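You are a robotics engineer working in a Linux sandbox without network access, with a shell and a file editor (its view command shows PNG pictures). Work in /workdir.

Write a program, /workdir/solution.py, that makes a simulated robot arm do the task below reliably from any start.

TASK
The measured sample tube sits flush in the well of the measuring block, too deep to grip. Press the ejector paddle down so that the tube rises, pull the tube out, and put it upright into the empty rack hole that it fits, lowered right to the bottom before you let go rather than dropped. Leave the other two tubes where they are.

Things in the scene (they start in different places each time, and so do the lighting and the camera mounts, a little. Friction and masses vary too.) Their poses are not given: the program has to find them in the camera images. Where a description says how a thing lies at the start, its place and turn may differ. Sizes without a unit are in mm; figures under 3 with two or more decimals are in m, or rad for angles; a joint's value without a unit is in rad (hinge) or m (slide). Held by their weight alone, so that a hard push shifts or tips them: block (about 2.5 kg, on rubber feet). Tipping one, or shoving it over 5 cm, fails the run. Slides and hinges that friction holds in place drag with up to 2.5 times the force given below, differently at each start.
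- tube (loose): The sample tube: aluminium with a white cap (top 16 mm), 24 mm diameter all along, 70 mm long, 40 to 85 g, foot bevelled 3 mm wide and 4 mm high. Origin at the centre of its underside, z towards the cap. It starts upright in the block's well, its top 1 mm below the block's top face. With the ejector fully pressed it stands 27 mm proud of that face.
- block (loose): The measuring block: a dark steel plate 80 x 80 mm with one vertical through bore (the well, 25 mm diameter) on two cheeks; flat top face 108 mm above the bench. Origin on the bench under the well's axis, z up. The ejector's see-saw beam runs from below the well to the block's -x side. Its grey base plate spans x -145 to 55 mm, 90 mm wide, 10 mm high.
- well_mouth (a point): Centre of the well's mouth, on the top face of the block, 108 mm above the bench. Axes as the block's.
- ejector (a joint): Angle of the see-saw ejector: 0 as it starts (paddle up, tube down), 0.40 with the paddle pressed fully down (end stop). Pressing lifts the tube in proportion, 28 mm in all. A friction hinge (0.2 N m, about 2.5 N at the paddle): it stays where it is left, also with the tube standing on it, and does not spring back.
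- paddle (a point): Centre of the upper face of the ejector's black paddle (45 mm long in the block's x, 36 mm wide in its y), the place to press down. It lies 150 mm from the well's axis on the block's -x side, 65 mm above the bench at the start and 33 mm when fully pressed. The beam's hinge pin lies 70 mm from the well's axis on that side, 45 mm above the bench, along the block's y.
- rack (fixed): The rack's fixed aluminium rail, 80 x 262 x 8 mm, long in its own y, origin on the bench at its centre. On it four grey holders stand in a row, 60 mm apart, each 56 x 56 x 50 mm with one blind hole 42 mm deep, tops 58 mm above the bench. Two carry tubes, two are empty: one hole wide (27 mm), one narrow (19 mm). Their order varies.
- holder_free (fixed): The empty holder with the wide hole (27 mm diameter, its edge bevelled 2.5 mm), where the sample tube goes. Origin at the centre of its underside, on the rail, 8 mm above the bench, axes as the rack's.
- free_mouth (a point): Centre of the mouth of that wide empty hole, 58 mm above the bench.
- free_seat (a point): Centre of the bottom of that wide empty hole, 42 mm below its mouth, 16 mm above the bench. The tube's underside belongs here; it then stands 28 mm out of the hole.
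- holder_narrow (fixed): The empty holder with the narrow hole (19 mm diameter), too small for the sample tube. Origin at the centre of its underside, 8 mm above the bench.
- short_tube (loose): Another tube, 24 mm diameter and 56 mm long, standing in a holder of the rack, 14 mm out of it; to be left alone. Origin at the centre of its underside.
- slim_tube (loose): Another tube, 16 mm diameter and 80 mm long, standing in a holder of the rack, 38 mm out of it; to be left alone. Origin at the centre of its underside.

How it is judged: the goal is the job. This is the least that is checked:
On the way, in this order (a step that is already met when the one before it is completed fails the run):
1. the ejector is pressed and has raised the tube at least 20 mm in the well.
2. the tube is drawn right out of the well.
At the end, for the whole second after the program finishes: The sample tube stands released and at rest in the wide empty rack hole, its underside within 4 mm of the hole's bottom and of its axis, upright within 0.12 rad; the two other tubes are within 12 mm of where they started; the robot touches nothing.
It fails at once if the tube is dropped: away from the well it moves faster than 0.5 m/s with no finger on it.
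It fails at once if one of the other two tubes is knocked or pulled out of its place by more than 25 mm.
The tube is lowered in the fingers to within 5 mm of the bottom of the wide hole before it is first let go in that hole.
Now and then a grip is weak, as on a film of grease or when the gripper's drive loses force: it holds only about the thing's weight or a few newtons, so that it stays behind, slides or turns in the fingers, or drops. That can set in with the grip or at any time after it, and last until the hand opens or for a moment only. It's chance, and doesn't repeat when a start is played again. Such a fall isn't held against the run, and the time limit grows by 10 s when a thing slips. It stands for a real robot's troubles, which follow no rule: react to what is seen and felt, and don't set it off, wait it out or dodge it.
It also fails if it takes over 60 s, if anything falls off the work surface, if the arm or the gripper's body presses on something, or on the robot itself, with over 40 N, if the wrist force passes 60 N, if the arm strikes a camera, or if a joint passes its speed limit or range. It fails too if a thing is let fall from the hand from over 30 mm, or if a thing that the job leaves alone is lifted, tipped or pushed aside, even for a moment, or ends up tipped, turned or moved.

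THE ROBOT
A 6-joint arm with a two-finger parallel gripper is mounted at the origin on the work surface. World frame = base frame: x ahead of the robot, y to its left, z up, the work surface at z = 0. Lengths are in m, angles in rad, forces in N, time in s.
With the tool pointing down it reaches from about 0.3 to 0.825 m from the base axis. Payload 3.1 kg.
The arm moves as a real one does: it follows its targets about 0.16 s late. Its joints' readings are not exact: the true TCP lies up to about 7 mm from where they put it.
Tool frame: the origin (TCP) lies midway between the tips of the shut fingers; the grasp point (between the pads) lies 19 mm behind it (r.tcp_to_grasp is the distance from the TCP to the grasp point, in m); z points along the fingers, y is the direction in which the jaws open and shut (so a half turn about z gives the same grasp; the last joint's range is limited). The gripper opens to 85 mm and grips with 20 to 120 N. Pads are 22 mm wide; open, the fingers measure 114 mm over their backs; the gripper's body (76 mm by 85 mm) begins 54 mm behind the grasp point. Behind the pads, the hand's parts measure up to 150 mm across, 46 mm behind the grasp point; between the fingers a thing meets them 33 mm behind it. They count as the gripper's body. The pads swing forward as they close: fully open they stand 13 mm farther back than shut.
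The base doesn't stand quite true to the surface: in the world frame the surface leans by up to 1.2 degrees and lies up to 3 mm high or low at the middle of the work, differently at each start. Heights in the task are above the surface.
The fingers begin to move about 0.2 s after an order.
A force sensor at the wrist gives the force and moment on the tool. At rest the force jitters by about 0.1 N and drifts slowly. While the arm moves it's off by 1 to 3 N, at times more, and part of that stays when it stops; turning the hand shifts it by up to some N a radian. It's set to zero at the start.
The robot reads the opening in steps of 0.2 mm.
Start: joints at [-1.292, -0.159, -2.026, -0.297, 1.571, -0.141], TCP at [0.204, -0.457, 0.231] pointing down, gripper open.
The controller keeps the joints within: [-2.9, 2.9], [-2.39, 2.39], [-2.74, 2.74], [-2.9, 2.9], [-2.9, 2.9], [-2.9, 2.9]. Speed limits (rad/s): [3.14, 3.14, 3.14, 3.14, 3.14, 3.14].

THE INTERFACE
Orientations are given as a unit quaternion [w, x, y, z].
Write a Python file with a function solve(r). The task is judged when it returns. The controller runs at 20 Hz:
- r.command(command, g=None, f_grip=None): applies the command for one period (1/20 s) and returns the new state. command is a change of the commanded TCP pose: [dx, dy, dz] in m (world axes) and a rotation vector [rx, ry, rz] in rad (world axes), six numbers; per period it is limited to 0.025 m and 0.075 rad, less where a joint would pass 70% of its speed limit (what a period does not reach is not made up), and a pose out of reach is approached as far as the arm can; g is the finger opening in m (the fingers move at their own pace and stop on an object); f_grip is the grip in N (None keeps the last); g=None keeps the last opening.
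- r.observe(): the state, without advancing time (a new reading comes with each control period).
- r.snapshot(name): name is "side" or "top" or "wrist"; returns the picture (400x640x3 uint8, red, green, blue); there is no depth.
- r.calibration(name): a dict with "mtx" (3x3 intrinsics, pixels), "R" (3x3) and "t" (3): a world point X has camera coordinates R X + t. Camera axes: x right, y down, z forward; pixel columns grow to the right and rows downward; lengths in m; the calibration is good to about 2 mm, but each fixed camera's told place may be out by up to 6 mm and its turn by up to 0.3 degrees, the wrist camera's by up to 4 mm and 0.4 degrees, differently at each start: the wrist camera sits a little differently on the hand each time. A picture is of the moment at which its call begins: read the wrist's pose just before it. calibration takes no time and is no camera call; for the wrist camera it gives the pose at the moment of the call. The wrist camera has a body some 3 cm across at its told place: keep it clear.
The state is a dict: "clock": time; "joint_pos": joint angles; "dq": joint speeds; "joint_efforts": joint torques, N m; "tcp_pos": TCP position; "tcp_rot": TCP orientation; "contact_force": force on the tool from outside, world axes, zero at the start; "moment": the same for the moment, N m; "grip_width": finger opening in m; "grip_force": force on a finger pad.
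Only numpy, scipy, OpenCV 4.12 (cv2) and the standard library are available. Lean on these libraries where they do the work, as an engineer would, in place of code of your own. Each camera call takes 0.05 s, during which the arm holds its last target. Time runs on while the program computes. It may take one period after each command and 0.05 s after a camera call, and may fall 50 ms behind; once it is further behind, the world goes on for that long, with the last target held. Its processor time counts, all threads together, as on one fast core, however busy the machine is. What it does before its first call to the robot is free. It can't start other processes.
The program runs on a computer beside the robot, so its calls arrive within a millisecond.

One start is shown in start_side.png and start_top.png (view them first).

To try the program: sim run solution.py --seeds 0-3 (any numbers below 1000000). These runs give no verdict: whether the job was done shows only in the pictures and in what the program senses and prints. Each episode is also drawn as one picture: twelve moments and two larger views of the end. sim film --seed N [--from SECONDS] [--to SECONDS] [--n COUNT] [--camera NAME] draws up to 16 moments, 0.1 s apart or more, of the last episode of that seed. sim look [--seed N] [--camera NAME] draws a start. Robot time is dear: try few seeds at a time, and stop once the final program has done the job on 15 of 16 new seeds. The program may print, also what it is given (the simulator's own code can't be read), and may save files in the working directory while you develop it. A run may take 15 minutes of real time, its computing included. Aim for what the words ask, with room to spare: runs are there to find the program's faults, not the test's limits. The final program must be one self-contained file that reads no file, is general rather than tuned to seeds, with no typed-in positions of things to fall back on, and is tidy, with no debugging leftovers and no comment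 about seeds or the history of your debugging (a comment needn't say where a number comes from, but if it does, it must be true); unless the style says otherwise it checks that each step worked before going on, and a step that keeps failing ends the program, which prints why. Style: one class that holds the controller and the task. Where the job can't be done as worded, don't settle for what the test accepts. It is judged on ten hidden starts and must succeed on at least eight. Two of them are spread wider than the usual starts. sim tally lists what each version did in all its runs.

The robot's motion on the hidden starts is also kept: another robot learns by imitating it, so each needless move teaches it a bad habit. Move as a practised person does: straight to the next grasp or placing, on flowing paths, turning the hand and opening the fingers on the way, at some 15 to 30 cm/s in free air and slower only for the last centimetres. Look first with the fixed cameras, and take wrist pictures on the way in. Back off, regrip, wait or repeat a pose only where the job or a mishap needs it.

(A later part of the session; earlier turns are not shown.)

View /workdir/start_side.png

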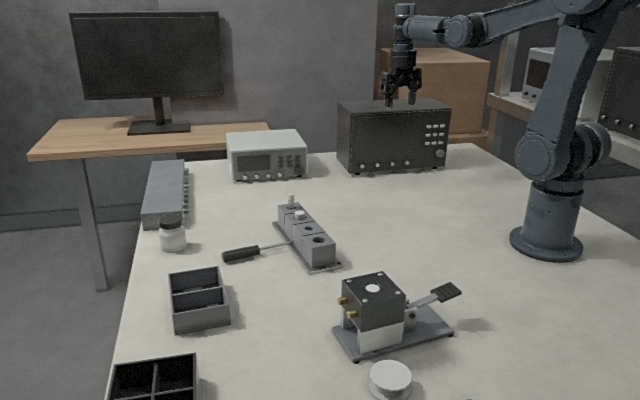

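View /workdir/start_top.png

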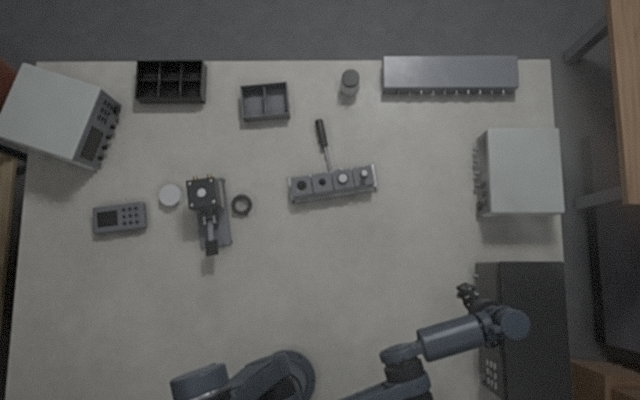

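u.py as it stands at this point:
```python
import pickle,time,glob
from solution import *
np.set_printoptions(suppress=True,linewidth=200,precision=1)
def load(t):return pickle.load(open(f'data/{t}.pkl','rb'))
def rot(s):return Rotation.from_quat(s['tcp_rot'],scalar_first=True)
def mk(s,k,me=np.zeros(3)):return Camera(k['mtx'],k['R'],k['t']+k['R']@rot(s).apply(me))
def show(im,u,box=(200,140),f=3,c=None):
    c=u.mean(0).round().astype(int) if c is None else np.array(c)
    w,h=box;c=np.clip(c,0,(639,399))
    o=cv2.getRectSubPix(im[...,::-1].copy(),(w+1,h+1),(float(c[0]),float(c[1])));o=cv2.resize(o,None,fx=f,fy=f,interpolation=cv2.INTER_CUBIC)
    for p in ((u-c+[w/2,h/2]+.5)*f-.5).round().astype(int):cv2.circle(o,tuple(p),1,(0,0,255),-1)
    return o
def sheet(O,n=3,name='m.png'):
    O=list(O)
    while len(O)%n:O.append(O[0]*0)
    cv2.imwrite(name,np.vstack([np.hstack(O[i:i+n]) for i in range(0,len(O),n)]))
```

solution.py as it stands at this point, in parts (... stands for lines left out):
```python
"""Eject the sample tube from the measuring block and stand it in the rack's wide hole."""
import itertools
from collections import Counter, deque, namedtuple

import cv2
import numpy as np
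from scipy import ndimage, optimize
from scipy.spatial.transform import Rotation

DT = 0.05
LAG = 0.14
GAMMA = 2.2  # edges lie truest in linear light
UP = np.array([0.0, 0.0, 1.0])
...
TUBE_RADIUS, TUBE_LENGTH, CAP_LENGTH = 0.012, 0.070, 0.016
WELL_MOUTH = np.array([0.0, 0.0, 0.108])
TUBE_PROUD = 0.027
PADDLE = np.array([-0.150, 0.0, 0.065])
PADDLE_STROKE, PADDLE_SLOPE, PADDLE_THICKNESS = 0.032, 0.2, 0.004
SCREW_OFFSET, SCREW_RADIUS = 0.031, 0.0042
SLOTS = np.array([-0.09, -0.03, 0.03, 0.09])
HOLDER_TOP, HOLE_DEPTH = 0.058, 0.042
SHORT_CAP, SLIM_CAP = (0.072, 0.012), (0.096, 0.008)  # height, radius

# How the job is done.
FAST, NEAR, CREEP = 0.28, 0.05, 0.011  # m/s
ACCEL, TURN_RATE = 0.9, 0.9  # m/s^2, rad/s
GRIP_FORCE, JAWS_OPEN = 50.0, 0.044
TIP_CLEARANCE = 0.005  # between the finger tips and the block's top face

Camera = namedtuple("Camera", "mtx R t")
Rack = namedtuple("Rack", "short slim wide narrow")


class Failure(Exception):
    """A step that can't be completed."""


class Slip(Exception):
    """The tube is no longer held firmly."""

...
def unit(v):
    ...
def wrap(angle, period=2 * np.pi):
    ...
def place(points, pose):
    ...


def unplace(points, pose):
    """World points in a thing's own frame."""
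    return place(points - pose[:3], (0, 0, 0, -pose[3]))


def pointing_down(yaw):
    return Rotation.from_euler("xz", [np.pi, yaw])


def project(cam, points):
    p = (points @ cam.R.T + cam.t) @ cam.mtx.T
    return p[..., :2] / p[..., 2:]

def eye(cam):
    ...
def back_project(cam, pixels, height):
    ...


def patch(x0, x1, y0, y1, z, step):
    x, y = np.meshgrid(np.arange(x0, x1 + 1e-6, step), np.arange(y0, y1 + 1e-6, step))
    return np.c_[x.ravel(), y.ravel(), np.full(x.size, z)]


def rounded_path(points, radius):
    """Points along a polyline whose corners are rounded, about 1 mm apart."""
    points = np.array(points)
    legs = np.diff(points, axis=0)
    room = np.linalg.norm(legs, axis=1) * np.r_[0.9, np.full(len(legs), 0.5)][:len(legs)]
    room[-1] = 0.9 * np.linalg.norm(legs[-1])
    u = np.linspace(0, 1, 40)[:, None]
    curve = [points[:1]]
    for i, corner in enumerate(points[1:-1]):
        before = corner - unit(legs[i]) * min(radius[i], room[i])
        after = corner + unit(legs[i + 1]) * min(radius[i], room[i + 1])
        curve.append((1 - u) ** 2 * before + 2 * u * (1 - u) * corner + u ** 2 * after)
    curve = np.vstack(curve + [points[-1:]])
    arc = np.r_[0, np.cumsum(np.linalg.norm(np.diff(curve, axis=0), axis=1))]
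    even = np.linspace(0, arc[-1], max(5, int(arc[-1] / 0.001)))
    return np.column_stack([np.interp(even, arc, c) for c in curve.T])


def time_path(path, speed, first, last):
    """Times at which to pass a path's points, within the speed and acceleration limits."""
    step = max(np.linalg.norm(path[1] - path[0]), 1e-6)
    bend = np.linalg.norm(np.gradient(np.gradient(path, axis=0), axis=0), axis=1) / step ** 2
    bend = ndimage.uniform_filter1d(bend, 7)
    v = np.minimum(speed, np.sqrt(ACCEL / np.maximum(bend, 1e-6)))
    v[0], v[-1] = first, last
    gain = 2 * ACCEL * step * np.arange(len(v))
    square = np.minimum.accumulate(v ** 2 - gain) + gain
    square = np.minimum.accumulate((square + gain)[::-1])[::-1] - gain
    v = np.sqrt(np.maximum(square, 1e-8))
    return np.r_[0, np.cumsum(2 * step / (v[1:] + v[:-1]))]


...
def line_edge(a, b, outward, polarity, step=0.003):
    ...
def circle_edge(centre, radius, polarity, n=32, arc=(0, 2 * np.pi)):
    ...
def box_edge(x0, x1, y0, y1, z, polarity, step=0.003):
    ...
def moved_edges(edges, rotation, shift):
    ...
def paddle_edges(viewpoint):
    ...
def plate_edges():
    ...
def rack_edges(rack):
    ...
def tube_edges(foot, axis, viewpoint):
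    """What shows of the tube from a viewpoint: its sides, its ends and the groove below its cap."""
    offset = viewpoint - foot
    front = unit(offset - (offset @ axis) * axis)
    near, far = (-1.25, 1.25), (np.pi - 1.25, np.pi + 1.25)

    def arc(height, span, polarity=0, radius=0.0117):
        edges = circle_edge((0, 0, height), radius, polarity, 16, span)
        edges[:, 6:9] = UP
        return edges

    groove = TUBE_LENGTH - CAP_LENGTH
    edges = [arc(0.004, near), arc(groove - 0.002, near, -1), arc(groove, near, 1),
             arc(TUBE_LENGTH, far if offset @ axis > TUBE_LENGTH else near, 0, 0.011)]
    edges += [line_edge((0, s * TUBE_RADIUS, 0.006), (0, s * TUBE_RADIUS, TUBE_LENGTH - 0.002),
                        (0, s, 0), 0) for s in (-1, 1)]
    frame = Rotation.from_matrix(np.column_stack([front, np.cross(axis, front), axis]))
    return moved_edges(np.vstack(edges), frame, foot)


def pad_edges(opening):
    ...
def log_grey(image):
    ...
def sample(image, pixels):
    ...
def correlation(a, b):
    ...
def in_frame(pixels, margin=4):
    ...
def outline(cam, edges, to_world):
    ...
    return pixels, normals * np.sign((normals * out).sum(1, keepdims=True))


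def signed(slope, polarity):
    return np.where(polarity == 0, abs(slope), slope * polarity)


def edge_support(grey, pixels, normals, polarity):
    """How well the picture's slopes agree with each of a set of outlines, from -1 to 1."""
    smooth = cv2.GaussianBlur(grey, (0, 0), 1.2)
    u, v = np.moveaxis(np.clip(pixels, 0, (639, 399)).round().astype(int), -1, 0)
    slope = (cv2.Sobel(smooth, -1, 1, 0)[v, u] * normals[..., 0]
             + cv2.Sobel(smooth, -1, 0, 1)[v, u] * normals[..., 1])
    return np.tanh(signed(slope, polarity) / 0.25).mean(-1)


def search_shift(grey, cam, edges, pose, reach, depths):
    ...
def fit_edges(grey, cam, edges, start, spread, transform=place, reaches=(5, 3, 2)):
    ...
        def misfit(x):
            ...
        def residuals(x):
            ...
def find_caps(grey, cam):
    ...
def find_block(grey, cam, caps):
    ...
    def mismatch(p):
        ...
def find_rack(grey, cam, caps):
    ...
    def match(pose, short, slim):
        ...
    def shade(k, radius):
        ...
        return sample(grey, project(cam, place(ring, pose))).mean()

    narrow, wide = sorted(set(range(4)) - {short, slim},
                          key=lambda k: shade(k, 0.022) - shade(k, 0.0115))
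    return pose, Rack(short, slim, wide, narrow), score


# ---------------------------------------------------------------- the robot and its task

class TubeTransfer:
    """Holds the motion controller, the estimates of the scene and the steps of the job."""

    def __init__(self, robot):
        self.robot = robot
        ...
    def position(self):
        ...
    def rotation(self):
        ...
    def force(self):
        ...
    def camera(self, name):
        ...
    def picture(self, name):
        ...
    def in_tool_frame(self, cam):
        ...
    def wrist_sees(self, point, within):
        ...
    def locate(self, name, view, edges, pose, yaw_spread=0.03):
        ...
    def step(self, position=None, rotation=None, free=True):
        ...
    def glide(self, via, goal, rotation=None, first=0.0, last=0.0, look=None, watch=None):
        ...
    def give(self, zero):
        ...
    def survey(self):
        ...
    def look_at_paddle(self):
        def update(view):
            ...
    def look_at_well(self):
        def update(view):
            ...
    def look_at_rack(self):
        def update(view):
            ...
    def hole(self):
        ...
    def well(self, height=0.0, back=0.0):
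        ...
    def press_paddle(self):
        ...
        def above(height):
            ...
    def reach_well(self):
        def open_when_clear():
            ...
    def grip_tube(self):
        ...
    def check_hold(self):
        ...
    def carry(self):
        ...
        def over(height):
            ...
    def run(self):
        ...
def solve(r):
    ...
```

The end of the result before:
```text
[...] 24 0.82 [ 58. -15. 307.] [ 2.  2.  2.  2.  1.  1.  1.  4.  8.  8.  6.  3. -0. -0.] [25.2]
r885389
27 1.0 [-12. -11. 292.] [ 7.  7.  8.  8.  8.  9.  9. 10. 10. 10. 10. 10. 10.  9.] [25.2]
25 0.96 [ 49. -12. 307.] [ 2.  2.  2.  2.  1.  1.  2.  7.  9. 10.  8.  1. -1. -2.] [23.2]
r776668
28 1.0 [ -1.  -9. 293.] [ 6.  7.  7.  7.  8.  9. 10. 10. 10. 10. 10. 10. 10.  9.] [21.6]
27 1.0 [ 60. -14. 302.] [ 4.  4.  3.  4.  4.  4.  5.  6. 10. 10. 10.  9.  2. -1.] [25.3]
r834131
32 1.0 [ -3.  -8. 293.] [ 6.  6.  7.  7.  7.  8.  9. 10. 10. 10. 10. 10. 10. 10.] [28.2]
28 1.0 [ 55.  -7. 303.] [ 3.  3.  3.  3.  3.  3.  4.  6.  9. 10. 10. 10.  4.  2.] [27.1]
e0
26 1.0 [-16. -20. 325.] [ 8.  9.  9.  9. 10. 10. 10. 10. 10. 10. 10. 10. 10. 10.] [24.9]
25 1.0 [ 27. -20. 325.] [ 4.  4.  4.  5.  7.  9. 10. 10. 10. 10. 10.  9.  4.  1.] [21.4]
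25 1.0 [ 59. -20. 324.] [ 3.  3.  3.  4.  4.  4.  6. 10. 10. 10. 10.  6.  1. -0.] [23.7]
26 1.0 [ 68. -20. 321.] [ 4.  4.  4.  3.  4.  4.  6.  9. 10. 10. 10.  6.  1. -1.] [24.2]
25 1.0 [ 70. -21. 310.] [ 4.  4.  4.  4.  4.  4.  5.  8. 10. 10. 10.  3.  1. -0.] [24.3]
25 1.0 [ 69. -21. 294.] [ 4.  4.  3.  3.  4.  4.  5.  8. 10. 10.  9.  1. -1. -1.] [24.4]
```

```bash
cd /workdir; cp solution.py v2.py; python - <<'E'
s=open('solution.py').read()
a=s.index('# How the job is done.');b=s.index('Camera = namedtuple')
s=s[:a]+'''# The arm's links, in m.
SHOULDER_HEIGHT, SIDE_OFFSET, WRIST_LINK, TOOL_LENGTH = 0.234, 0.070, 0.208, 0.2325
PAD_HALF_WIDTH = 0.011

# How the job is done.
FAST, NEAR, CREEP = 0.28, 0.048, 0.011  # m/s
ACCEL, TURN_RATE = 0.8, 1.0  # m/s^2, rad/s
GRIP_FORCE, MAX_GRIP = 50.0, 120.0  # N
JAWS_OPEN, JAWS_RELEASE, JAWS_EMPTY = 0.044, 0.038, 0.015
TIP_CLEARANCE = 0.005  # between the finger tips and the block's top face
TRAVEL_HEIGHT = 0.20  # of the TCP, clear of everything also with the tube in the hand
SLANT = np.pi / 4  # of the hand, to take up a lying tube
TRIES = 4

'''+s[b:]
s=s.replace('''def pointing_down(yaw):
    return Rotation.from_euler("xz", [np.pi, yaw])
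''','''def heading(yaw):
    return np.array([np.cos(yaw), np.sin(yaw), 0.0])


def hand_rotation(yaw, pitch):
    """The hand pointing down, its camera side facing yaw, the fingers swung that way by pitch."""
    return Rotation.from_euler("yxz", [pitch, np.pi, yaw])


def within_reach(position, rotation):
    """Whether the arm can take a pose with room to spare at its joints and above the bench."""
    x, _, z = rotation.as_matrix().T
    wrist = position - TOOL_LENGTH * z
    azimuth = np.arctan2(wrist[1], wrist[0]) - np.arcsin(min(1, SIDE_OFFSET / np.hypot(*wrist[:2])))
    link = unit(np.cross(z, heading(azimuth + np.pi / 2)))
    forearm_end = wrist - WRIST_LINK * link
    out, height = forearm_end @ heading(azimuth), forearm_end[2]
    return (x @ link > np.cos(2.5) and out > 0.14 and height > 0.16
            and 0.17 < np.hypot(out, height - SHOULDER_HEIGHT) < 0.675)


def hand_points():
    """Points on the half-open hand in the tool frame: fingers, links, body and camera."""
    parts = [patch(-0.011, 0.011, -0.033, 0.033, z, 0.011) for z in (-0.012, -0.03)]
    parts += [patch(-0.02, 0.02, -0.06, 0.06, z, 0.02) for z in (-0.055, -0.07)]
    parts += [patch(-0.04, 0.04, -0.04, 0.04, z, 0.02) for z in np.arange(-0.073, -0.24, -0.02)]
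    parts += [patch(0.06, 0.10, -0.007, 0.033, z, 0.02) for z in (-0.123, -0.163)]
    return np.vstack(parts)
''')
a=s.index('def rounded_path');b=s.index('def time_path')
s=s[:a]+'''def rounded_path(points, radii):
    """Points about 1 mm apart along a polyline whose corners are rounded, with a soft run-out."""
    points = np.array(points)
    legs = np.diff(points, axis=0)
    room = 0.5 * np.linalg.norm(legs, axis=1)
    room[[0, -1]] *= 1.9
    curve = [points[:1]]
    for i, (corner, radius) in enumerate(zip(points[1:-1], radii)):
        before = unit(legs[i]) * min(radius, room[i])
        after = unit(legs[i + 1]) * min(radius, room[i + 1])
        controls = corner + np.array([-before, -0.15 * before, 0.4 * after, after])
        curve.append(interpolate.BPoly(controls[:, None], [0, 1])(np.linspace(0, 1, 80)))
    curve = np.vstack(curve + [points[-1:]])
    arc = np.r_[0, np.cumsum(np.linalg.norm(np.diff(curve, axis=0), axis=1))]
    even = np.linspace(0, arc[-1], max(5, int(arc[-1] / 0.001)))
    return np.column_stack([np.interp(even, arc, c) for c in curve.T])


'''+s[b:]
s=s.replace("from scipy import ndimage","from scipy import interpolate, ndimage")
s=s.replace('''    """What shows of the tube from a viewpoint: its sides, its ends and the groove below its cap."""''','''    """What shows of the tube from a viewpoint.

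    In order: its foot, the groove below its cap, the cap's rim (16, 32 and 16 rows), its sides."""''')
a=s.index('# ---------------------------------------------------------------- the robot and its task')
s=s[:a]+'''def cap_height(grey, cam, base):
    """How far the cap of an upright tube stands above a point, or None if none is seen there."""
    away = np.arctan2(*(base - eye(cam))[1::-1])
    rim = circle_edge(base, 0.011, -1, 24, (away - 1.7, away + 1.7))
    heights = np.arange(-0.002, 0.045, 0.001)
    pixels = project(cam, rim[:, :3] + heights[:, None, None] * UP)
    score = edge_support(grey, pixels, outline(cam, rim, lambda p: p)[1], rim[:, 9])
    return heights[score > score.max() - 0.05].mean() if score.max() > 0.55 else None


def cap_shows(grey, cam, top):
    """Whether a picture from above has a white cap at a point."""
    inner, outer = (sample(grey, project(cam, circle_edge(top, r, 0)[:, :3])).mean()
                    for r in (0.005, 0.022))
    return inner - outer > 0.15


def find_held_tube(grey, cam, hold, foot_shows):
    """The hold after any slide or turn between the pads. cam is given in the tool frame."""
    edges = tube_edges(hold.foot, -hold.down, eye(cam))[0 if foot_shows else 16:64]
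    slides = np.arange(-0.004, 0.0221, 0.001)
    turns = np.linspace(-0.36, 0.36, 37) if foot_shows else np.zeros(1)
    pivot = hold.foot - (TUBE_LENGTH - 0.011) * hold.down

    def shifted(points, turn):
        points = points + slides[:, None, None] * hold.down - pivot
        return points @ Rotation.from_euler("y", turn).as_matrix().T + pivot

    pixels = project(cam, np.array([shifted(edges[:, :3], turn) for turn in turns]))
    score = edge_support(grey, pixels, outline(cam, edges, lambda p: p)[1], edges[:, 9], 0.8)
    unchanged = score[np.ix_(abs(turns) < 0.05, abs(slides) < 0.0025)].max()
    i, j = np.unravel_index(score.argmax(), score.shape)
    print("  held", round(turns[i], 2), round(slides[j] * 1e3), round(score[i, j], 2), round(unchanged, 2))
    if score[i, j] < max(0.35, unchanged + 0.1):
        return hold
    return Hold(shifted(hold.foot, turns[i])[j, 0], hold.lean + turns[i])


def find_loose_tube(grey, cam, spot, reach):
    """The middle and the axis of the tube, lying or standing near a spot on its support."""
    span = np.arange(-reach, reach + 1e-6, 0.002)
    shifts = np.array([(x, y, 0) for x in span for y in span])
    options = []
    for axis in [UP] + [heading(yaw) for yaw in np.arange(0, 2 * np.pi, np.pi / 30)]:
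        middle = spot + UP * (TUBE_LENGTH / 2 if axis[2] else TUBE_RADIUS)
        edges = tube_edges(middle - axis * TUBE_LENGTH / 2, axis, eye(cam))[::2]
        pixels, normals = outline(cam, edges, lambda p: p)
        moves = project(cam, middle + shifts) - project(cam, middle)
        score = edge_support(grey, pixels + moves[:, None], normals, edges[:, 9])
        options.append((score.max(), middle + shifts[score.argmax()], axis))
    score, middle, axis = max(options, key=lambda option: option[0])
    print("  loose", round(score, 2), middle, axis)
    return (middle, axis) if score > 0.3 else None


# ---------------------------------------------------------------- the robot and its task

class TubeTransfer:
    """Holds the motion controller, the estimates of the scene and the steps of the job."""

    def __init__(self, robot):
        self.robot = robot
        self.state = robot.observe()
        x, _, z = self.rotation.as_matrix().T
        self.target = self.position
        self.attitude = np.array([np.arctan2(x[1], x[0]), np.arcsin(x[2])])  # yaw, pitch
        self.home = self.target, self.attitude[0]
        self.history = deque([np.r_[self.state["clock"], self.target]], maxlen=7)
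        self.drift, self.nudge = np.zeros(3), np.zeros(3)
        self.opening, self.grip = None, GRIP_FORCE
        self.mount_error = np.zeros(3)
        self.overview = self.block = self.rack_pose = self.rack = None
        self.sightings = Counter()
        self.proud = self.hold = None

    # -- sensing

    @property
    def position(self):
        return np.array(self.state["tcp_pos"])

    @property
    def rotation(self):
        return Rotation.from_quat(self.state["tcp_rot"], scalar_first=True)

    @property
    def force(self):
        return np.array(self.state["contact_force"])

    @property
    def foot(self):
        """Where the underside of the held tube is."""
        return self.position + self.rotation.apply(self.hold.foot)

    def camera(self, name):
        told = self.robot.calibration(name)
        cam = Camera(*(np.array(told[key]) for key in Camera._fields))
        if name == "wrist":
            cam = cam._replace(t=cam.t + cam.R @ self.rotation.apply(self.mount_error))
        return cam

    def picture(self, name):
        self.state = self.robot.observe()
        cam = self.camera(name)
        return log_grey(self.robot.snapshot(name)), cam

    def in_tool_frame(self, cam):
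        return cam._replace(R=cam.R @ self.rotation.as_matrix(), t=cam.R @ self.position + cam.t)

    def wrist_sees(self, point, within):
        """Whether a point is near the wrist camera and in the part of its view clear of the hand."""
        cam = self.camera("wrist")
        u, v = project(cam, point)
        return np.linalg.norm(point - eye(cam)) < within and 90 < u < 550 and 55 < v < 228

    def locate(self, name, view, edges, pose, yaw_spread=0.03):
        """A pose improved by a wrist picture, or the old one if the thing isn't recognised."""
        spread = (0.01, 0.01, 0.004, yaw_spread)
        found, share = pose, 0
        if self.sightings[name]:
            found, share = fit_edges(*view, edges, pose, spread)
        if share < 0.55:
            start = search_shift(*view, edges, pose, 0.022, (-0.012, -0.004, 0.004, 0.012))
            found, share = fit_edges(*view, edges, start, spread)
        print(name, round(self.state["clock"], 2), (found * 1e3).round(1), round(share, 2))
        if share < 0.5:
            return pose
        self.sightings[name] += 1
        return found

    def look_at_paddle(self):
        def update(view):
            edges = paddle_edges(unplace(eye(view[1]), self.block))
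            self.block = self.locate("paddle", view, edges, self.block, 0.003)
        wanted = not self.sightings["plate"] and self.wrist_sees(place(PADDLE, self.block), 0.32)
        return update if wanted else None

    def look_at_well(self):
        def update(view):
            self.block = self.locate("plate", view, plate_edges(), self.block)
            if np.linalg.norm((eye(view[1]) - self.well())[:2]) > 0.04:
                self.proud = cap_height(*view, self.well())
                print("  proud", self.proud)
        return update if self.wrist_sees(self.well(), 0.3) else None

    def look_at_rack(self):
        def update(view):
            self.rack_pose = self.locate("rack", view, rack_edges(self.rack), self.rack_pose)
        return update if self.wrist_sees(self.hole(), 0.33) else None

    def look_at_hold(self, foot_shows=True):
        def update(view):
            if self.state["grip_width"] > JAWS_EMPTY:
                self.hold = find_held_tube(view[0], self.in_tool_frame(view[1]), self.hold, foot_shows)
        return update

    def feel_hold(self):
        """Whether the grip is firm. Squeezes harder when it isn't; raises Slip if the tube is gone."""
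        if self.state["grip_width"] < JAWS_EMPTY:
            raise Slip("the tube has left the fingers")
        firm = self.state["grip_force"] > 0.6 * GRIP_FORCE
        if not firm:
            print("  weak", self.state["clock"], self.state["grip_force"], self.grip)
            self.grip = MAX_GRIP
        return firm

    # -- the scene

    def well(self, height=0.0, back=0.0):
        return place(WELL_MOUTH + (-back, 0, height), self.block)

    def hole(self, height=0.0):
        return place((0, SLOTS[self.rack.wide], HOLDER_TOP + height), self.rack_pose)

    def skyline(self, points, margin):
        """Height above the bench of the block and the rack, widened by a margin, under points."""
        boxes = [(self.block, -0.145, 0.055, -0.045, 0.045, 0.010),
                 (self.block, -0.175, -0.04, -0.02, 0.02, PADDLE[2]),
                 (self.block, -0.04, 0.045, -0.04, 0.04, WELL_MOUTH[2]),
                 (self.rack_pose, -0.04, 0.04, -0.131, 0.131, 0.008),
                 (self.rack_pose, -0.028, 0.028, -0.118, 0.118, HOLDER_TOP)]
        for y, (top, r) in ((SLOTS[self.rack.short], SHORT_CAP), (SLOTS[self.rack.slim], SLIM_CAP)):
            boxes.append((self.rack_pose, -r, r, y - r, y + r, top))
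        height = np.zeros(len(points))
        for pose, x0, x1, y0, y1, top in boxes:
            x, y, _ = unplace(points, pose).T
            inside = (x > x0 - margin) & (x < x1 + margin) & (y > y0 - margin) & (y < y1 + margin)
            height = np.maximum(height, top * inside)
        return height

    def bench_level(self):
        return np.mean([self.block[2]] + [self.rack_pose[2]] * bool(self.sightings["rack"]))

    def headroom(self, position, yaw, pitch):
        """The hand's least height above the block and the rack in a pose, negative out of reach."""
        rotation = hand_rotation(yaw, pitch)
        if not all(within_reach(position + up * UP, rotation) for up in (0, 0.12)):
            return -1.0
        points = position + rotation.apply(hand_points())
        return np.min(points[:, 2] - self.bench_level() - self.skyline(points, 0.008))

    # -- motion

    def step(self, position=None, attitude=None, free=True):
        """Command a pose for one period.

        Joint friction leaves the arm some mm off its target. In free air, feedback takes that
        out along the axes on which the hand is nearly still."""
        trim = self.drift + self.nudge
        trim_turn = np.zeros(3)
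        before = hand_rotation(*self.attitude)
        if free and len(self.history) == self.history.maxlen:
            past = np.array(self.history)
            due = [np.interp(self.state["clock"] - LAG, past[:, 0], c) for c in past[:, 1:].T]
            speed = np.ptp(past[:, 1:], axis=0) / np.ptp(past[:, 0])
            error = np.clip(due - self.position, -0.006, 0.006) / (1 + (speed / 0.04) ** 2)
            self.drift = np.clip(self.drift + 0.06 * error, -0.015, 0.015)
            self.nudge = 0.6 * self.nudge + 0.2 * error
            if attitude is None or np.allclose(attitude, self.attitude):
                trim_turn = 0.05 * np.clip((before * self.rotation.inv()).as_rotvec(), -0.015, 0.015)
        move = np.zeros(3) if position is None else position - self.target
        move *= min(1, 0.022 / max(np.linalg.norm(move), 1e-9))
        self.target = self.target + move
        if attitude is not None:
            turn = attitude - self.attitude
            self.attitude = self.attitude + turn * min(1, 0.072 / max(np.linalg.norm(turn), 1e-9))
        turn = (hand_rotation(*self.attitude) * before.inv()).as_rotvec()
        command = np.r_[move + self.drift + self.nudge - trim, turn + trim_turn]
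        self.state = self.robot.command(command, self.opening, self.grip)
        self.history.append(np.r_[self.state["clock"], self.target])

    def wait(self, done, seconds, free=True):
        """Hold the pose until done(), for some seconds at most."""
        deadline = self.state["clock"] + seconds
        while not done() and self.state["clock"] < deadline:
            self.step(free=free)
        return done()

    def settle(self):
        self.wait(lambda: np.linalg.norm(self.position - self.target) < 0.003, 0.7)

    def glide(self, via, goal, attitude=None, first=0.0, last=0.0, looks=(), watch=None):
        """Flow past the corners in via, each (point, rounding), to goal().

        The goal is followed as pictures improve it, and the hand turns to attitude on the way.
        Each of looks returns what to do with a wrist picture if it wants one. watch is called
        every period, and ends the move by returning True."""
        planned = goal()
        path = rounded_path([self.target, *(p for p, _ in via), planned], [r for _, r in via])
        times = time_path(path, FAST, first, last)
        start = self.attitude
        turn = np.zeros(2) if attitude is None else attitude - start
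        times *= max(1, 1.5 * np.linalg.norm(turn) / TURN_RATE / (0.8 * times[-1]))
        t, lead, shift, since_look = 0.0, np.zeros(3), np.zeros(3), 2
        while t < times[-1]:
            updates = [u for u in (look() for look in looks) if u] if since_look >= 3 else []
            # A picture costs a period, which the steps before and after it make up.
            t += DT * (1.5 if updates or since_look == 0 else 1)
            lead += 0.5 * (goal() - planned - lead)
            shift += 0.5 * (lead - shift)
            u = min(1, t / (0.8 * times[-1]))
            self.step(np.array([np.interp(t, times, c) for c in path.T]) + shift,
                      start + turn * u * u * (3 - 2 * u))
            since_look += 1
            if updates:
                view, since_look = self.picture("wrist"), 0
                for update in updates:
                    update(view)
            if watch and watch():
                return

    def rise(self, height, **options):
        goal = self.target + height * UP
        self.glide([], lambda: goal, **options)

    def travel(self, goal, attitude, **options):
        """Up, across and down to goal(), turning the hand only well above everything."""
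        level = max(TRAVEL_HEIGHT, goal()[2] + 0.03)
        moving = self.target[2] < level - 0.05
        if moving:
            self.rise(level - 0.04 - self.target[2], last=0.1, watch=options.get("watch"))
        across = np.linalg.norm((goal() - self.target)[:2]) > 0.03
        via = [(np.r_[p[:2], level], 0.06) for p in (self.target, goal())[not moving:]] if across else []
        self.glide(via, goal, np.array(attitude), first=0.1 * moving, **options)

    def push_down(self, end, beyond, yielding=False, watch=None):
        """Lower the hand until it meets a stop, expected with the TCP at end().

        Returns whether a stop was felt. A yielding hand gives way to sideways loads."""
        zero, loads, speed = self.force, deque([0.0], maxlen=6), NEAR
        while self.position[2] > end()[2] - beyond:
            load = self.force - zero
            left = min(self.target[2] + 0.002, self.position[2] - speed * LAG) - end()[2]
            print("   ", ((self.position - end()) * 1e3).round(1), load.round(1)) if DEBUG else None
            if load[2] > (min(np.median(loads) + 3.5, 15) if left < 0.004 else 15):
                self.step(self.target + (speed * LAG + 0.002) * UP, free=False)
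                return True
            loads.append(load[2])
            loaded = max(loads) > 3 or np.hypot(*load[:2]) > 2.5
            side = np.clip(0.3 * (end() - self.target), -0.001, 0.001) * (not yielding and not loaded)
            if yielding:
                side = self.give(load)
            speed = np.clip(9 * (left - 0.001), CREEP, NEAR)
            self.step(self.target + np.r_[side[:2], -speed * DT], free=not loaded)
            if watch:
                watch()
        return False

    @staticmethod
    def give(load):
        """A small sideways step that relieves a sideways load."""
        load = load * [1, 1, 0]
        return unit(load) * np.clip((np.linalg.norm(load) - 2.5) * 7e-5, 0, 0.0005)

    def close_on_tube(self, foot, axis):
        """Grip the tube, letting it centre the hand."""
        self.opening, self.grip = 0.0, GRIP_FORCE
        for _ in range(4):
            self.step()
        print("at grip", ((self.position - self.target) * 1e3).round(1), (self.drift * 1e3).round(1))
        zero = self.force
        for _ in range(8):
            self.step(self.target + self.give(self.force - zero), free=False)
            if self.state["grip_force"] > 0.8 * GRIP_FORCE:
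                break
        if not JAWS_EMPTY < self.state["grip_width"] < 2 * TUBE_RADIUS + 0.005:
            raise Slip("the fingers did not close on the tube")
        to_tool = self.rotation.inv()
        down = to_tool.apply(-axis)
        print("foot", to_tool.apply(foot - self.position) * 1e3, self.state["grip_force"], self.force - zero)
        self.hold = Hold(to_tool.apply(foot - self.position) * [1, 0, 1], np.arctan2(down[0], down[2]))

    def open_hand(self, opening=JAWS_OPEN):
        self.opening, self.grip, self.hold = opening, GRIP_FORCE, None
        if not self.wait(lambda: self.state["grip_width"] > 2 * TUBE_RADIUS + 0.005, 2, free=False):
            raise Failure("the fingers do not open")

    # -- the steps of the job

    def survey(self):
        """Find the block and the rack from above, and the wrist camera's true place on the hand."""
        grey, cam = self.picture("wrist")
        cam, pads = self.in_tool_frame(cam), pad_edges(self.state["grip_width"])
        start = search_shift(grey, cam, pads, np.zeros(4), 0.01, (-0.003, 0.003))
        seen, share = fit_edges(grey, cam, pads, start, (0.01, 0.01, 0.01, 0.005), reaches=(8, 5, 3, 2))
        print("pads", (seen * 1e3).round(1), share)
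        if share > 0.7:
            self.mount_error = seen[:3]
        for _ in range(TRIES):
            self.overview = self.picture("top")
            caps = find_caps(*self.overview)
            self.block, block_score = find_block(*self.overview, caps)
            self.rack_pose, self.rack, rack_score = find_rack(*self.overview, caps)
            if block_score > 0.6 and rack_score > 0.5:
                print(self.block, self.rack_pose, self.rack, block_score, rack_score)
                return
        raise Failure("the block or the rack is not in the top picture")

    def press_paddle(self):
        """Push the paddle to its end stop with the shut fingers, then come over to the tube."""
        touched = []

        def above(height):
            return place(PADDLE + height * UP, self.block)

        def end():
            if not touched and self.state["grip_force"] > 0.5:
                touched.append(self.position[2])
            stop = above(-PADDLE_STROKE)
            return np.r_[stop[:2], max([stop[2]] + [z - PADDLE_STROKE + 0.001 for z in touched])]

        def open_when_clear():
            if self.position[2] > pressed + 0.003:
                self.opening = JAWS_OPEN

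        self.opening = 0.0
        self.glide([(above(0.125), 0.12)], lambda: above(0.010), np.array([self.block[3], 0]),
                   last=NEAR, looks=[self.look_at_paddle])
        felt = self.push_down(end, 0.012)
        print("press", felt, self.state["clock"], (self.position - end()) * 1e3, (self.position - above(-PADDLE_STROKE))[2] * 1e3)
        pressed, self.proud = self.position[2], None
        self.glide([(np.r_[self.target[:2], self.well()[2]], 0.05), (self.well(0.07, 0.09), 0.05),
                    (self.well(0.07), 0.055)], lambda: self.well(TIP_CLEARANCE), first=NEAR,
                   looks=[self.look_at_well], watch=open_when_clear)

    def take_from_well(self):
        """From beside the raised tube: grip it and draw it out of the well."""
        for _ in range(TRIES):
            if not self.sightings["plate"]:
                raise Failure("the wrist camera does not find the block's top face")
            if self.proud is None or self.proud > 0.018:
                break
            self.rise(0.06)
            self.press_paddle()
        else:
            raise Failure("pressing the paddle does not raise the tube")
        self.wait(lambda: np.linalg.norm((self.position - self.well())[:2]) < 0.0045, 0.5)
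        self.close_on_tube(self.well(TUBE_PROUD - TUBE_LENGTH), UP)
        gripped_at, first_hold = self.target, self.hold

        def slipping():
            slid = self.hold.foot[2] - first_hold.foot[2]
            return (not self.feel_hold() or slid > 0.010) and self.target[2] < gripped_at[2] + 0.04

        self.rise(0.05, last=0.18, looks=[lambda: self.look_at_hold(False)], watch=slipping)
        if self.target[2] < gripped_at[2] + 0.045:
            back = gripped_at + (self.hold.foot[2] - first_hold.foot[2]) * UP
            self.glide([], lambda: back, watch=lambda: self.state["grip_width"] < JAWS_EMPTY)
            raise Slip("the grip is weak")

    def tube_over_hole(self, height):
        """Where the TCP is when the held tube's foot is at a height above the wide hole's mouth."""
        return self.hole(height) - hand_rotation(self.placing_yaw, -self.hold.lean).apply(self.hold.foot)

    def carry_from_well(self):
        self.placing_yaw = self.attitude[0]
        self.glide([(self.target + 0.04 * UP, 0.06), (self.tube_over_hole(0.085), 0.07)],
                   lambda: self.tube_over_hole(0.010), first=0.18, last=NEAR,
                   looks=[self.look_at_rack, self.look_at_hold], watch=self.watch_hold)

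    def watch_hold(self):
        self.feel_hold()

    def seat_tube(self):
        """Lower the tube, from just above the wide hole, until it stands on the bottom."""
        offsets = [(0, 0), (0, 0), (4, 0), (-4, 0), (0, 4), (0, -4)]
        for attempt, offset in enumerate(offsets):
            aside = place(np.r_[offset, 0] / 1000, (0, 0, 0, self.placing_yaw))
            if attempt or abs(self.attitude[1] + self.hold.lean) > 0.04:
                if attempt:
                    self.rise(self.hole(0.035)[2] - self.foot[2], watch=self.watch_hold)
                    self.settle()
                    self.look_at_hold()(self.picture("wrist"))
                self.glide([], lambda: self.tube_over_hole(0.010) + aside,
                           np.array([self.placing_yaw, -self.hold.lean]),
                           looks=[self.look_at_rack], watch=self.watch_hold)
                self.settle()
            self.push_down(lambda: self.tube_over_hole(-HOLE_DEPTH) + aside, 0.008, True, self.watch_hold)
            print("seat", self.state["clock"], (self.foot - self.hole(-HOLE_DEPTH)) * 1e3)
            if self.foot[2] < self.hole(0.012 - HOLE_DEPTH)[2]:
                return
        raise Failure("the tube does not go down into the hole")

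    def release(self):
        """Let go, draw back, and return whether the tube is seen standing at the bottom of the hole."""
        self.open_hand(JAWS_RELEASE)
        self.rise(0.055)
        self.settle()
        view = self.picture("wrist")
        height = cap_height(*view, self.hole())
        print("final", height)
        return height is not None and abs(height - (TUBE_LENGTH - HOLE_DEPTH)) < 0.008

    def run(self):
        self.survey()
        self.press_paddle()
        for _ in range(TRIES):
            try:
                self.take_from_well()
                self.carry_from_well()
                self.seat_tube()
                self.release()
                return
            except Slip as why:
                print("SLIP", why, self.state["clock"])
                self.open_hand()
                if np.linalg.norm((self.position - self.well())[:2]) > 0.015:
                    self.travel(lambda: self.home[0], (self.home[1], 0))
                    self.settle()
                    self.picture("top")
                    return
                self.glide([], lambda: self.well(TIP_CLEARANCE))


DEBUG = False


def solve(r):
    try:
        TubeTransfer(r).run()
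    except Failure as why:
        print("stopped:", why)
'''
s=s.replace('''class Failure(Exception)''','''class Hold(namedtuple("Hold", "foot lean")):
    """The held tube in the tool frame: its underside, and its angle about the jaws' axis."""

    @property
    def down(self):
        return np.array([np.sin(self.lean), 0.0, np.cos(self.lean)])


class Failure(Exception)''')
s=s.replace("def edge_support(grey, pixels, normals, polarity):","def edge_support(grey, pixels, normals, polarity, blur=1.2):").replace("(0, 0), 1.2)\n    u, v","(0, 0), blur)\n    u, v")
open('solution.py','w').write(s)
E
cat > t11.py <<'E'
from u import *
for t,me,ft in(('r849785',[-4,.8,-.5],[-.65,0,46.8]),('r885389',[-3.5,-3.2,.3],[0,0,46.5]),('r776668',[-5,.1,1.5],[-.2,0,48]),('r834131',[-1.7,-.4,-.8],[.85,0,46.7]),('r850365',[-4,.8,-.5],[-1.2,0,54])):
    d=load(t);print(t)
    for i,(n,s,k,im) in enumerate(d['S']):
        cam=mk(s,k,np.array(me)/1e3);g=log_grey(im);tc=cam._replace(R=cam.R@rot(s).as_matrix(),t=cam.R@s['tcp_pos']+cam.t)
        if .015<s['grip_width']<.03:
            t0=time.process_time();print(round(time.process_time()-t0,3),round(s['tcp_pos'][2],3),end='');find_held_tube(g,tc,Hold(np.array(ft)/1e3,0),s['tcp_pos'][2]>.17)
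print(within_reach(np.array([.5,0,.1]),hand_rotation(0,0)),[within_reach(np.array([.5,0,.02]),hand_rotation(y,.78)) for y in np.arange(0,3.2,.3)])
E
python t11.py
```

```text
r849785
0.0 0.123  held 0.0 1 0.51 0.51
0.0 0.123  held 0.0 1 0.52 0.52
0.0 0.132  held 0.0 1 0.63 0.63
0.0 0.16  held 0.0 1 0.74 0.74
0.0 0.201  held 0.24 0 0.78 0.75
0.0 0.223  held 0.26 0 0.64 0.64
0.0 0.217  held 0.14 0 0.64 0.61
0.0 0.21  held -0.02 0 0.62 0.62
0.0 0.208  held -0.02 0 0.67 0.67
0.0 0.196  held -0.02 0 0.72 0.72
0.0 0.192  held -0.02 0 0.8 0.8
0.0 0.188  held -0.02 0 0.74 0.74
0.0 0.157  held 0.0 0 0.68 0.68
r885389
0.0 0.117  held 0.0 2 0.58 0.58
0.0 0.117  held 0.0 2 0.55 0.55
0.0 0.127  held 0.0 2 0.71 0.71
0.0 0.155  held 0.0 1 0.72 0.72
0.0 0.196  held 0.3 1 0.78 0.75
0.0 0.219  held 0.3 1 0.74 0.66
0.0 0.215  held 0.28 1 0.71 0.68
0.0 0.209  held -0.02 0 0.71 0.71
0.0 0.207  held -0.02 0 0.74 0.74
0.0 0.199  held -0.02 0 0.73 0.73
0.0 0.197  held -0.04 1 0.69 0.69
0.0 0.195  held -0.02 1 0.69 0.69
0.0 0.193  held -0.04 1 0.74 0.74
0.0 0.19  held -0.02 1 0.71 0.71
0.0 0.161  held 0.0 1 0.71 0.71
r776668
0.0 0.122  held 0.0 -1 0.55 0.55
0.0 0.122  held 0.0 -2 0.54 0.54
0.0 0.134  held 0.0 -2 0.69 0.69
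0.0 0.163  held 0.0 -2 0.72 0.72
0.0 0.205  held 0.18 -2 0.83 0.81
0.0 0.225  held 0.24 -1 0.76 0.73
0.0 0.217  held 0.3 -1 0.82 0.71
0.0 0.208  held -0.02 -3 0.77 0.67
0.0 0.202  held 0.0 -3 0.82 0.7
0.0 0.194  held -0.02 -3 0.76 0.75
0.0 0.182  held 0.34 -1 0.82 0.79
0.0 0.148  held 0.0 -2 0.75 0.75
r834131
0.0 0.119  held 0.0 8 0.49 0.33
0.0 0.119  held 0.0 8 0.49 0.33
0.0 0.127  held 0.0 17 0.59 0.44
0.0 0.156  held 0.0 0 0.6 0.6
0.0 0.198  held 0.32 0 0.8 0.77
0.0 0.216  held 0.04 -1 0.74 0.74
0.0 0.209  held 0.02 -1 0.72 0.72
0.0 0.201  held 0.0 -1 0.75 0.75
0.0 0.192  held 0.0 -1 0.73 0.73
0.0 0.162  held 0.0 -1 0.74 0.74
r850365
0.0 0.131  held 0.0 1 0.54 0.54
0.0 0.13  held 0.0 11 0.49 0.47
0.0 0.134  held 0.0 -2 0.36 0.36
0.0 0.152  held 0.0 10 0.34 0.21
True [np.False_, np.False_, np.False_, np.False_, np.True_, np.True_, np.True_, np.False_, np.False_, np.False_, np.False_]
```

```bash
cd /workdir; python - <<'E'
s=open('solution.py').read()
a=s.index('def find_held_tube');b=s.index('def find_loose_tube')
s=s[:a]+'''def slid_hold(grey, cam, hold):
    """The hold after any slide between the pads, seen at the cap. cam is in the tool frame."""
    edges = tube_edges(hold.foot, -hold.down, eye(cam))[16:64]
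    slides = np.arange(-0.015, 0.0201, 0.001)
    pixels = project(cam, edges[:, :3] + slides[:, None, None] * hold.down)
    score = edge_support(grey, pixels, outline(cam, edges, lambda p: p)[1], edges[:, 9], 0.8)
    print("  slid", round(slides[score.argmax()] * 1e3), round(score.max(), 2), round(score[abs(slides) < 0.0035].max(), 2))
    if score.max() < max(0.5, score[abs(slides) < 0.0035].max() + 0.15):
        return hold
    return hold._replace(foot=hold.foot + slides[score.argmax()] * hold.down)


def turned_hold(grey, cam, hold):
    """The hold after any turn between the pads, seen at the foot. cam is in the tool frame."""
    edges = tube_edges(hold.foot, -hold.down, eye(cam))[:16]
    angles = np.linspace(-0.4, 0.4, 41)
    turns = Rotation.from_euler("y", angles[:, None]).as_matrix().transpose(0, 2, 1)
    pivot = (hold.foot + (0.011 - TUBE_LENGTH) * hold.down) / 2 + (hold.foot - (hold.foot @ hold.down) * hold.down) / 2
    pixels = project(cam, (edges[:, :3] - pivot) @ turns + pivot)
    score = edge_support(grey, pixels, outline(cam, edges, lambda p: p)[1], edges[:, 9], 0.8)
    best = score.argmax()
    print("  turn", round(angles[best], 2), round(score.max(), 2), round(score[abs(angles) < 0.05].max(), 2))
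    if score[best] < 0.5 or score[abs(angles) < 0.05].max() > 0.3:
        return hold
    return Hold((hold.foot - pivot) @ turns[best] + pivot, hold.lean + angles[best])


'''+s[b:]
s=s.replace("pivot = (hold.foot + (0.011 - TUBE_LENGTH) * hold.down) / 2 + (hold.foot - (hold.foot @ hold.down) * hold.down) / 2","pivot = hold.foot - (hold.foot @ hold.down + TUBE_LENGTH) / 2 * hold.down  # middle of the gripped length")
open('solution.py','w').write(s)
E
cat > t11.py <<'E'
from u import *
import solution
solution.print=lambda *a:print(*a[1:],end=' |')
for t,me,ft in(('r849785',[-4,.8,-.5],[-.65,0,46.8]),('r885389',[-3.5,-3.2,.3],[0,0,46.5]),('r776668',[-5,.1,1.5],[-.2,0,48]),('r834131',[-1.7,-.4,-.8],[.85,0,46.7])):
    d=load(t);print(t)
    for i,(n,s,k,im) in enumerate(d['S']):
        cam=mk(s,k,np.array(me)/1e3);g=log_grey(im);tc=cam._replace(R=cam.R@rot(s).as_matrix(),t=cam.R@s['tcp_pos']+cam.t)
        if .015<s['grip_width']<.03 and s['tcp_pos'][2]>.14:
            f=np.array(ft)/1e3
            slid_hold(g,tc,Hold(f,0));slid_hold(g,tc,Hold(f-.01*UP,0));turned_hold(g,tc,Hold(f,0));turned_hold(g,tc,Hold(f+[.009,0,0],.15));print()
E
python t11.py
```

```text
r849785
1 0.74 0.74 |11 0.73 0.25 |0.02 0.94 0.94 |-0.14 0.91 0.61 |
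0 0.73 0.73 |10 0.73 0.23 |0.24 0.88 0.81 |0.06 0.91 0.82 |
0 0.63 0.63 |10 0.63 0.16 |-0.02 0.67 0.67 |-0.18 0.61 0.35 |
0 0.56 0.56 |10 0.56 0.1 |0.4 0.75 0.73 |0.36 0.84 0.58 |
0 0.6 0.6 |10 0.6 0.12 |-0.02 0.72 0.72 |-0.18 0.66 0.07 |
0 0.62 0.62 |10 0.62 0.15 |-0.02 0.82 0.82 |-0.18 0.77 0.08 |
0 0.64 0.64 |10 0.64 0.16 |-0.02 0.93 0.93 |-0.16 0.89 0.11 |
0 0.74 0.74 |10 0.74 0.15 |-0.02 0.97 0.97 |-0.18 0.95 0.54 |
0 0.74 0.74 |10 0.74 0.14 |-0.02 0.74 0.74 |-0.16 0.75 0.22 |
0 0.68 0.68 |10 0.68 0.14 |-0.02 0.91 0.91 |-0.18 0.88 0.7 |
r885389
1 0.72 0.72 |11 0.72 0.25 |0.04 0.93 0.93 |-0.1 0.93 0.49 |
1 0.69 0.69 |11 0.69 0.19 |0.32 0.98 0.95 |0.16 0.98 0.59 |
1 0.65 0.65 |11 0.65 0.2 |-0.02 0.8 0.8 |-0.18 0.84 0.43 |
1 0.62 0.62 |11 0.62 0.16 |-0.02 0.98 0.98 |-0.18 0.98 0.23 |
1 0.62 0.62 |11 0.63 0.14 |-0.02 0.98 0.98 |-0.18 0.97 0.07 |
0 0.65 0.65 |10 0.65 0.19 |-0.02 0.97 0.97 |-0.18 0.97 0.07 |
0 0.66 0.66 |10 0.66 0.18 |-0.02 0.96 0.96 |-0.18 0.94 0.08 |
1 0.61 0.61 |11 0.61 0.17 |-0.02 0.95 0.95 |-0.18 0.93 0.06 |
1 0.64 0.64 |11 0.64 0.2 |-0.02 0.88 0.88 |-0.18 0.87 0.33 |
1 0.7 0.7 |11 0.7 0.15 |-0.02 0.9 0.9 |-0.18 0.91 0.47 |
1 0.73 0.73 |11 0.73 0.15 |-0.02 0.7 0.7 |-0.18 0.69 0.45 |
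1 0.71 0.71 |11 0.71 0.18 |-0.02 0.78 0.78 |-0.16 0.76 0.36 |
r776668
-2 0.72 0.72 |8 0.72 0.3 |-0.02 0.93 0.93 |-0.14 0.92 0.36 |
-3 0.74 0.74 |7 0.74 0.24 |-0.02 0.99 0.99 |-0.18 0.99 0.79 |
-3 0.68 0.68 |7 0.67 0.14 |-0.04 0.87 0.87 |-0.18 0.85 0.54 |
-3 0.67 0.67 |7 0.67 0.1 |-0.04 0.92 0.92 |-0.2 0.9 0.53 |
-3 0.72 0.72 |7 0.72 0.08 |-0.04 0.88 0.88 |-0.2 0.88 0.12 |
-3 0.79 0.79 |7 0.79 0.07 |-0.02 0.87 0.87 |-0.18 0.86 0.08 |
-3 0.74 0.74 |7 0.75 0.09 |-0.02 0.8 0.8 |-0.18 0.76 0.18 |
-2 0.77 0.77 |8 0.77 0.09 |-0.04 0.82 0.82 |-0.2 0.79 0.34 |
-2 0.75 0.75 |8 0.75 0.08 |-0.04 0.79 0.79 |-0.2 0.84 0.62 |
r834131
0 0.6 0.6 |10 0.6 0.33 |0.02 0.87 0.87 |-0.14 0.91 0.42 |
-1 0.66 0.66 |9 0.66 0.24 |0.02 0.98 0.98 |-0.14 0.98 0.77 |
-1 0.66 0.66 |9 0.66 0.2 |0.0 0.91 0.91 |-0.16 0.9 0.74 |
-1 0.64 0.64 |9 0.64 0.17 |0.0 0.96 0.96 |-0.18 0.94 0.3 |
-1 0.68 0.68 |9 0.68 0.17 |0.0 0.96 0.96 |-0.16 0.97 0.09 |
-1 0.72 0.72 |9 0.72 0.14 |0.0 0.72 0.72 |-0.16 0.73 0.2 |
-1 0.74 0.74 |9 0.74 0.15 |0.28 0.99 0.88 |0.12 0.99 0.82 |
```

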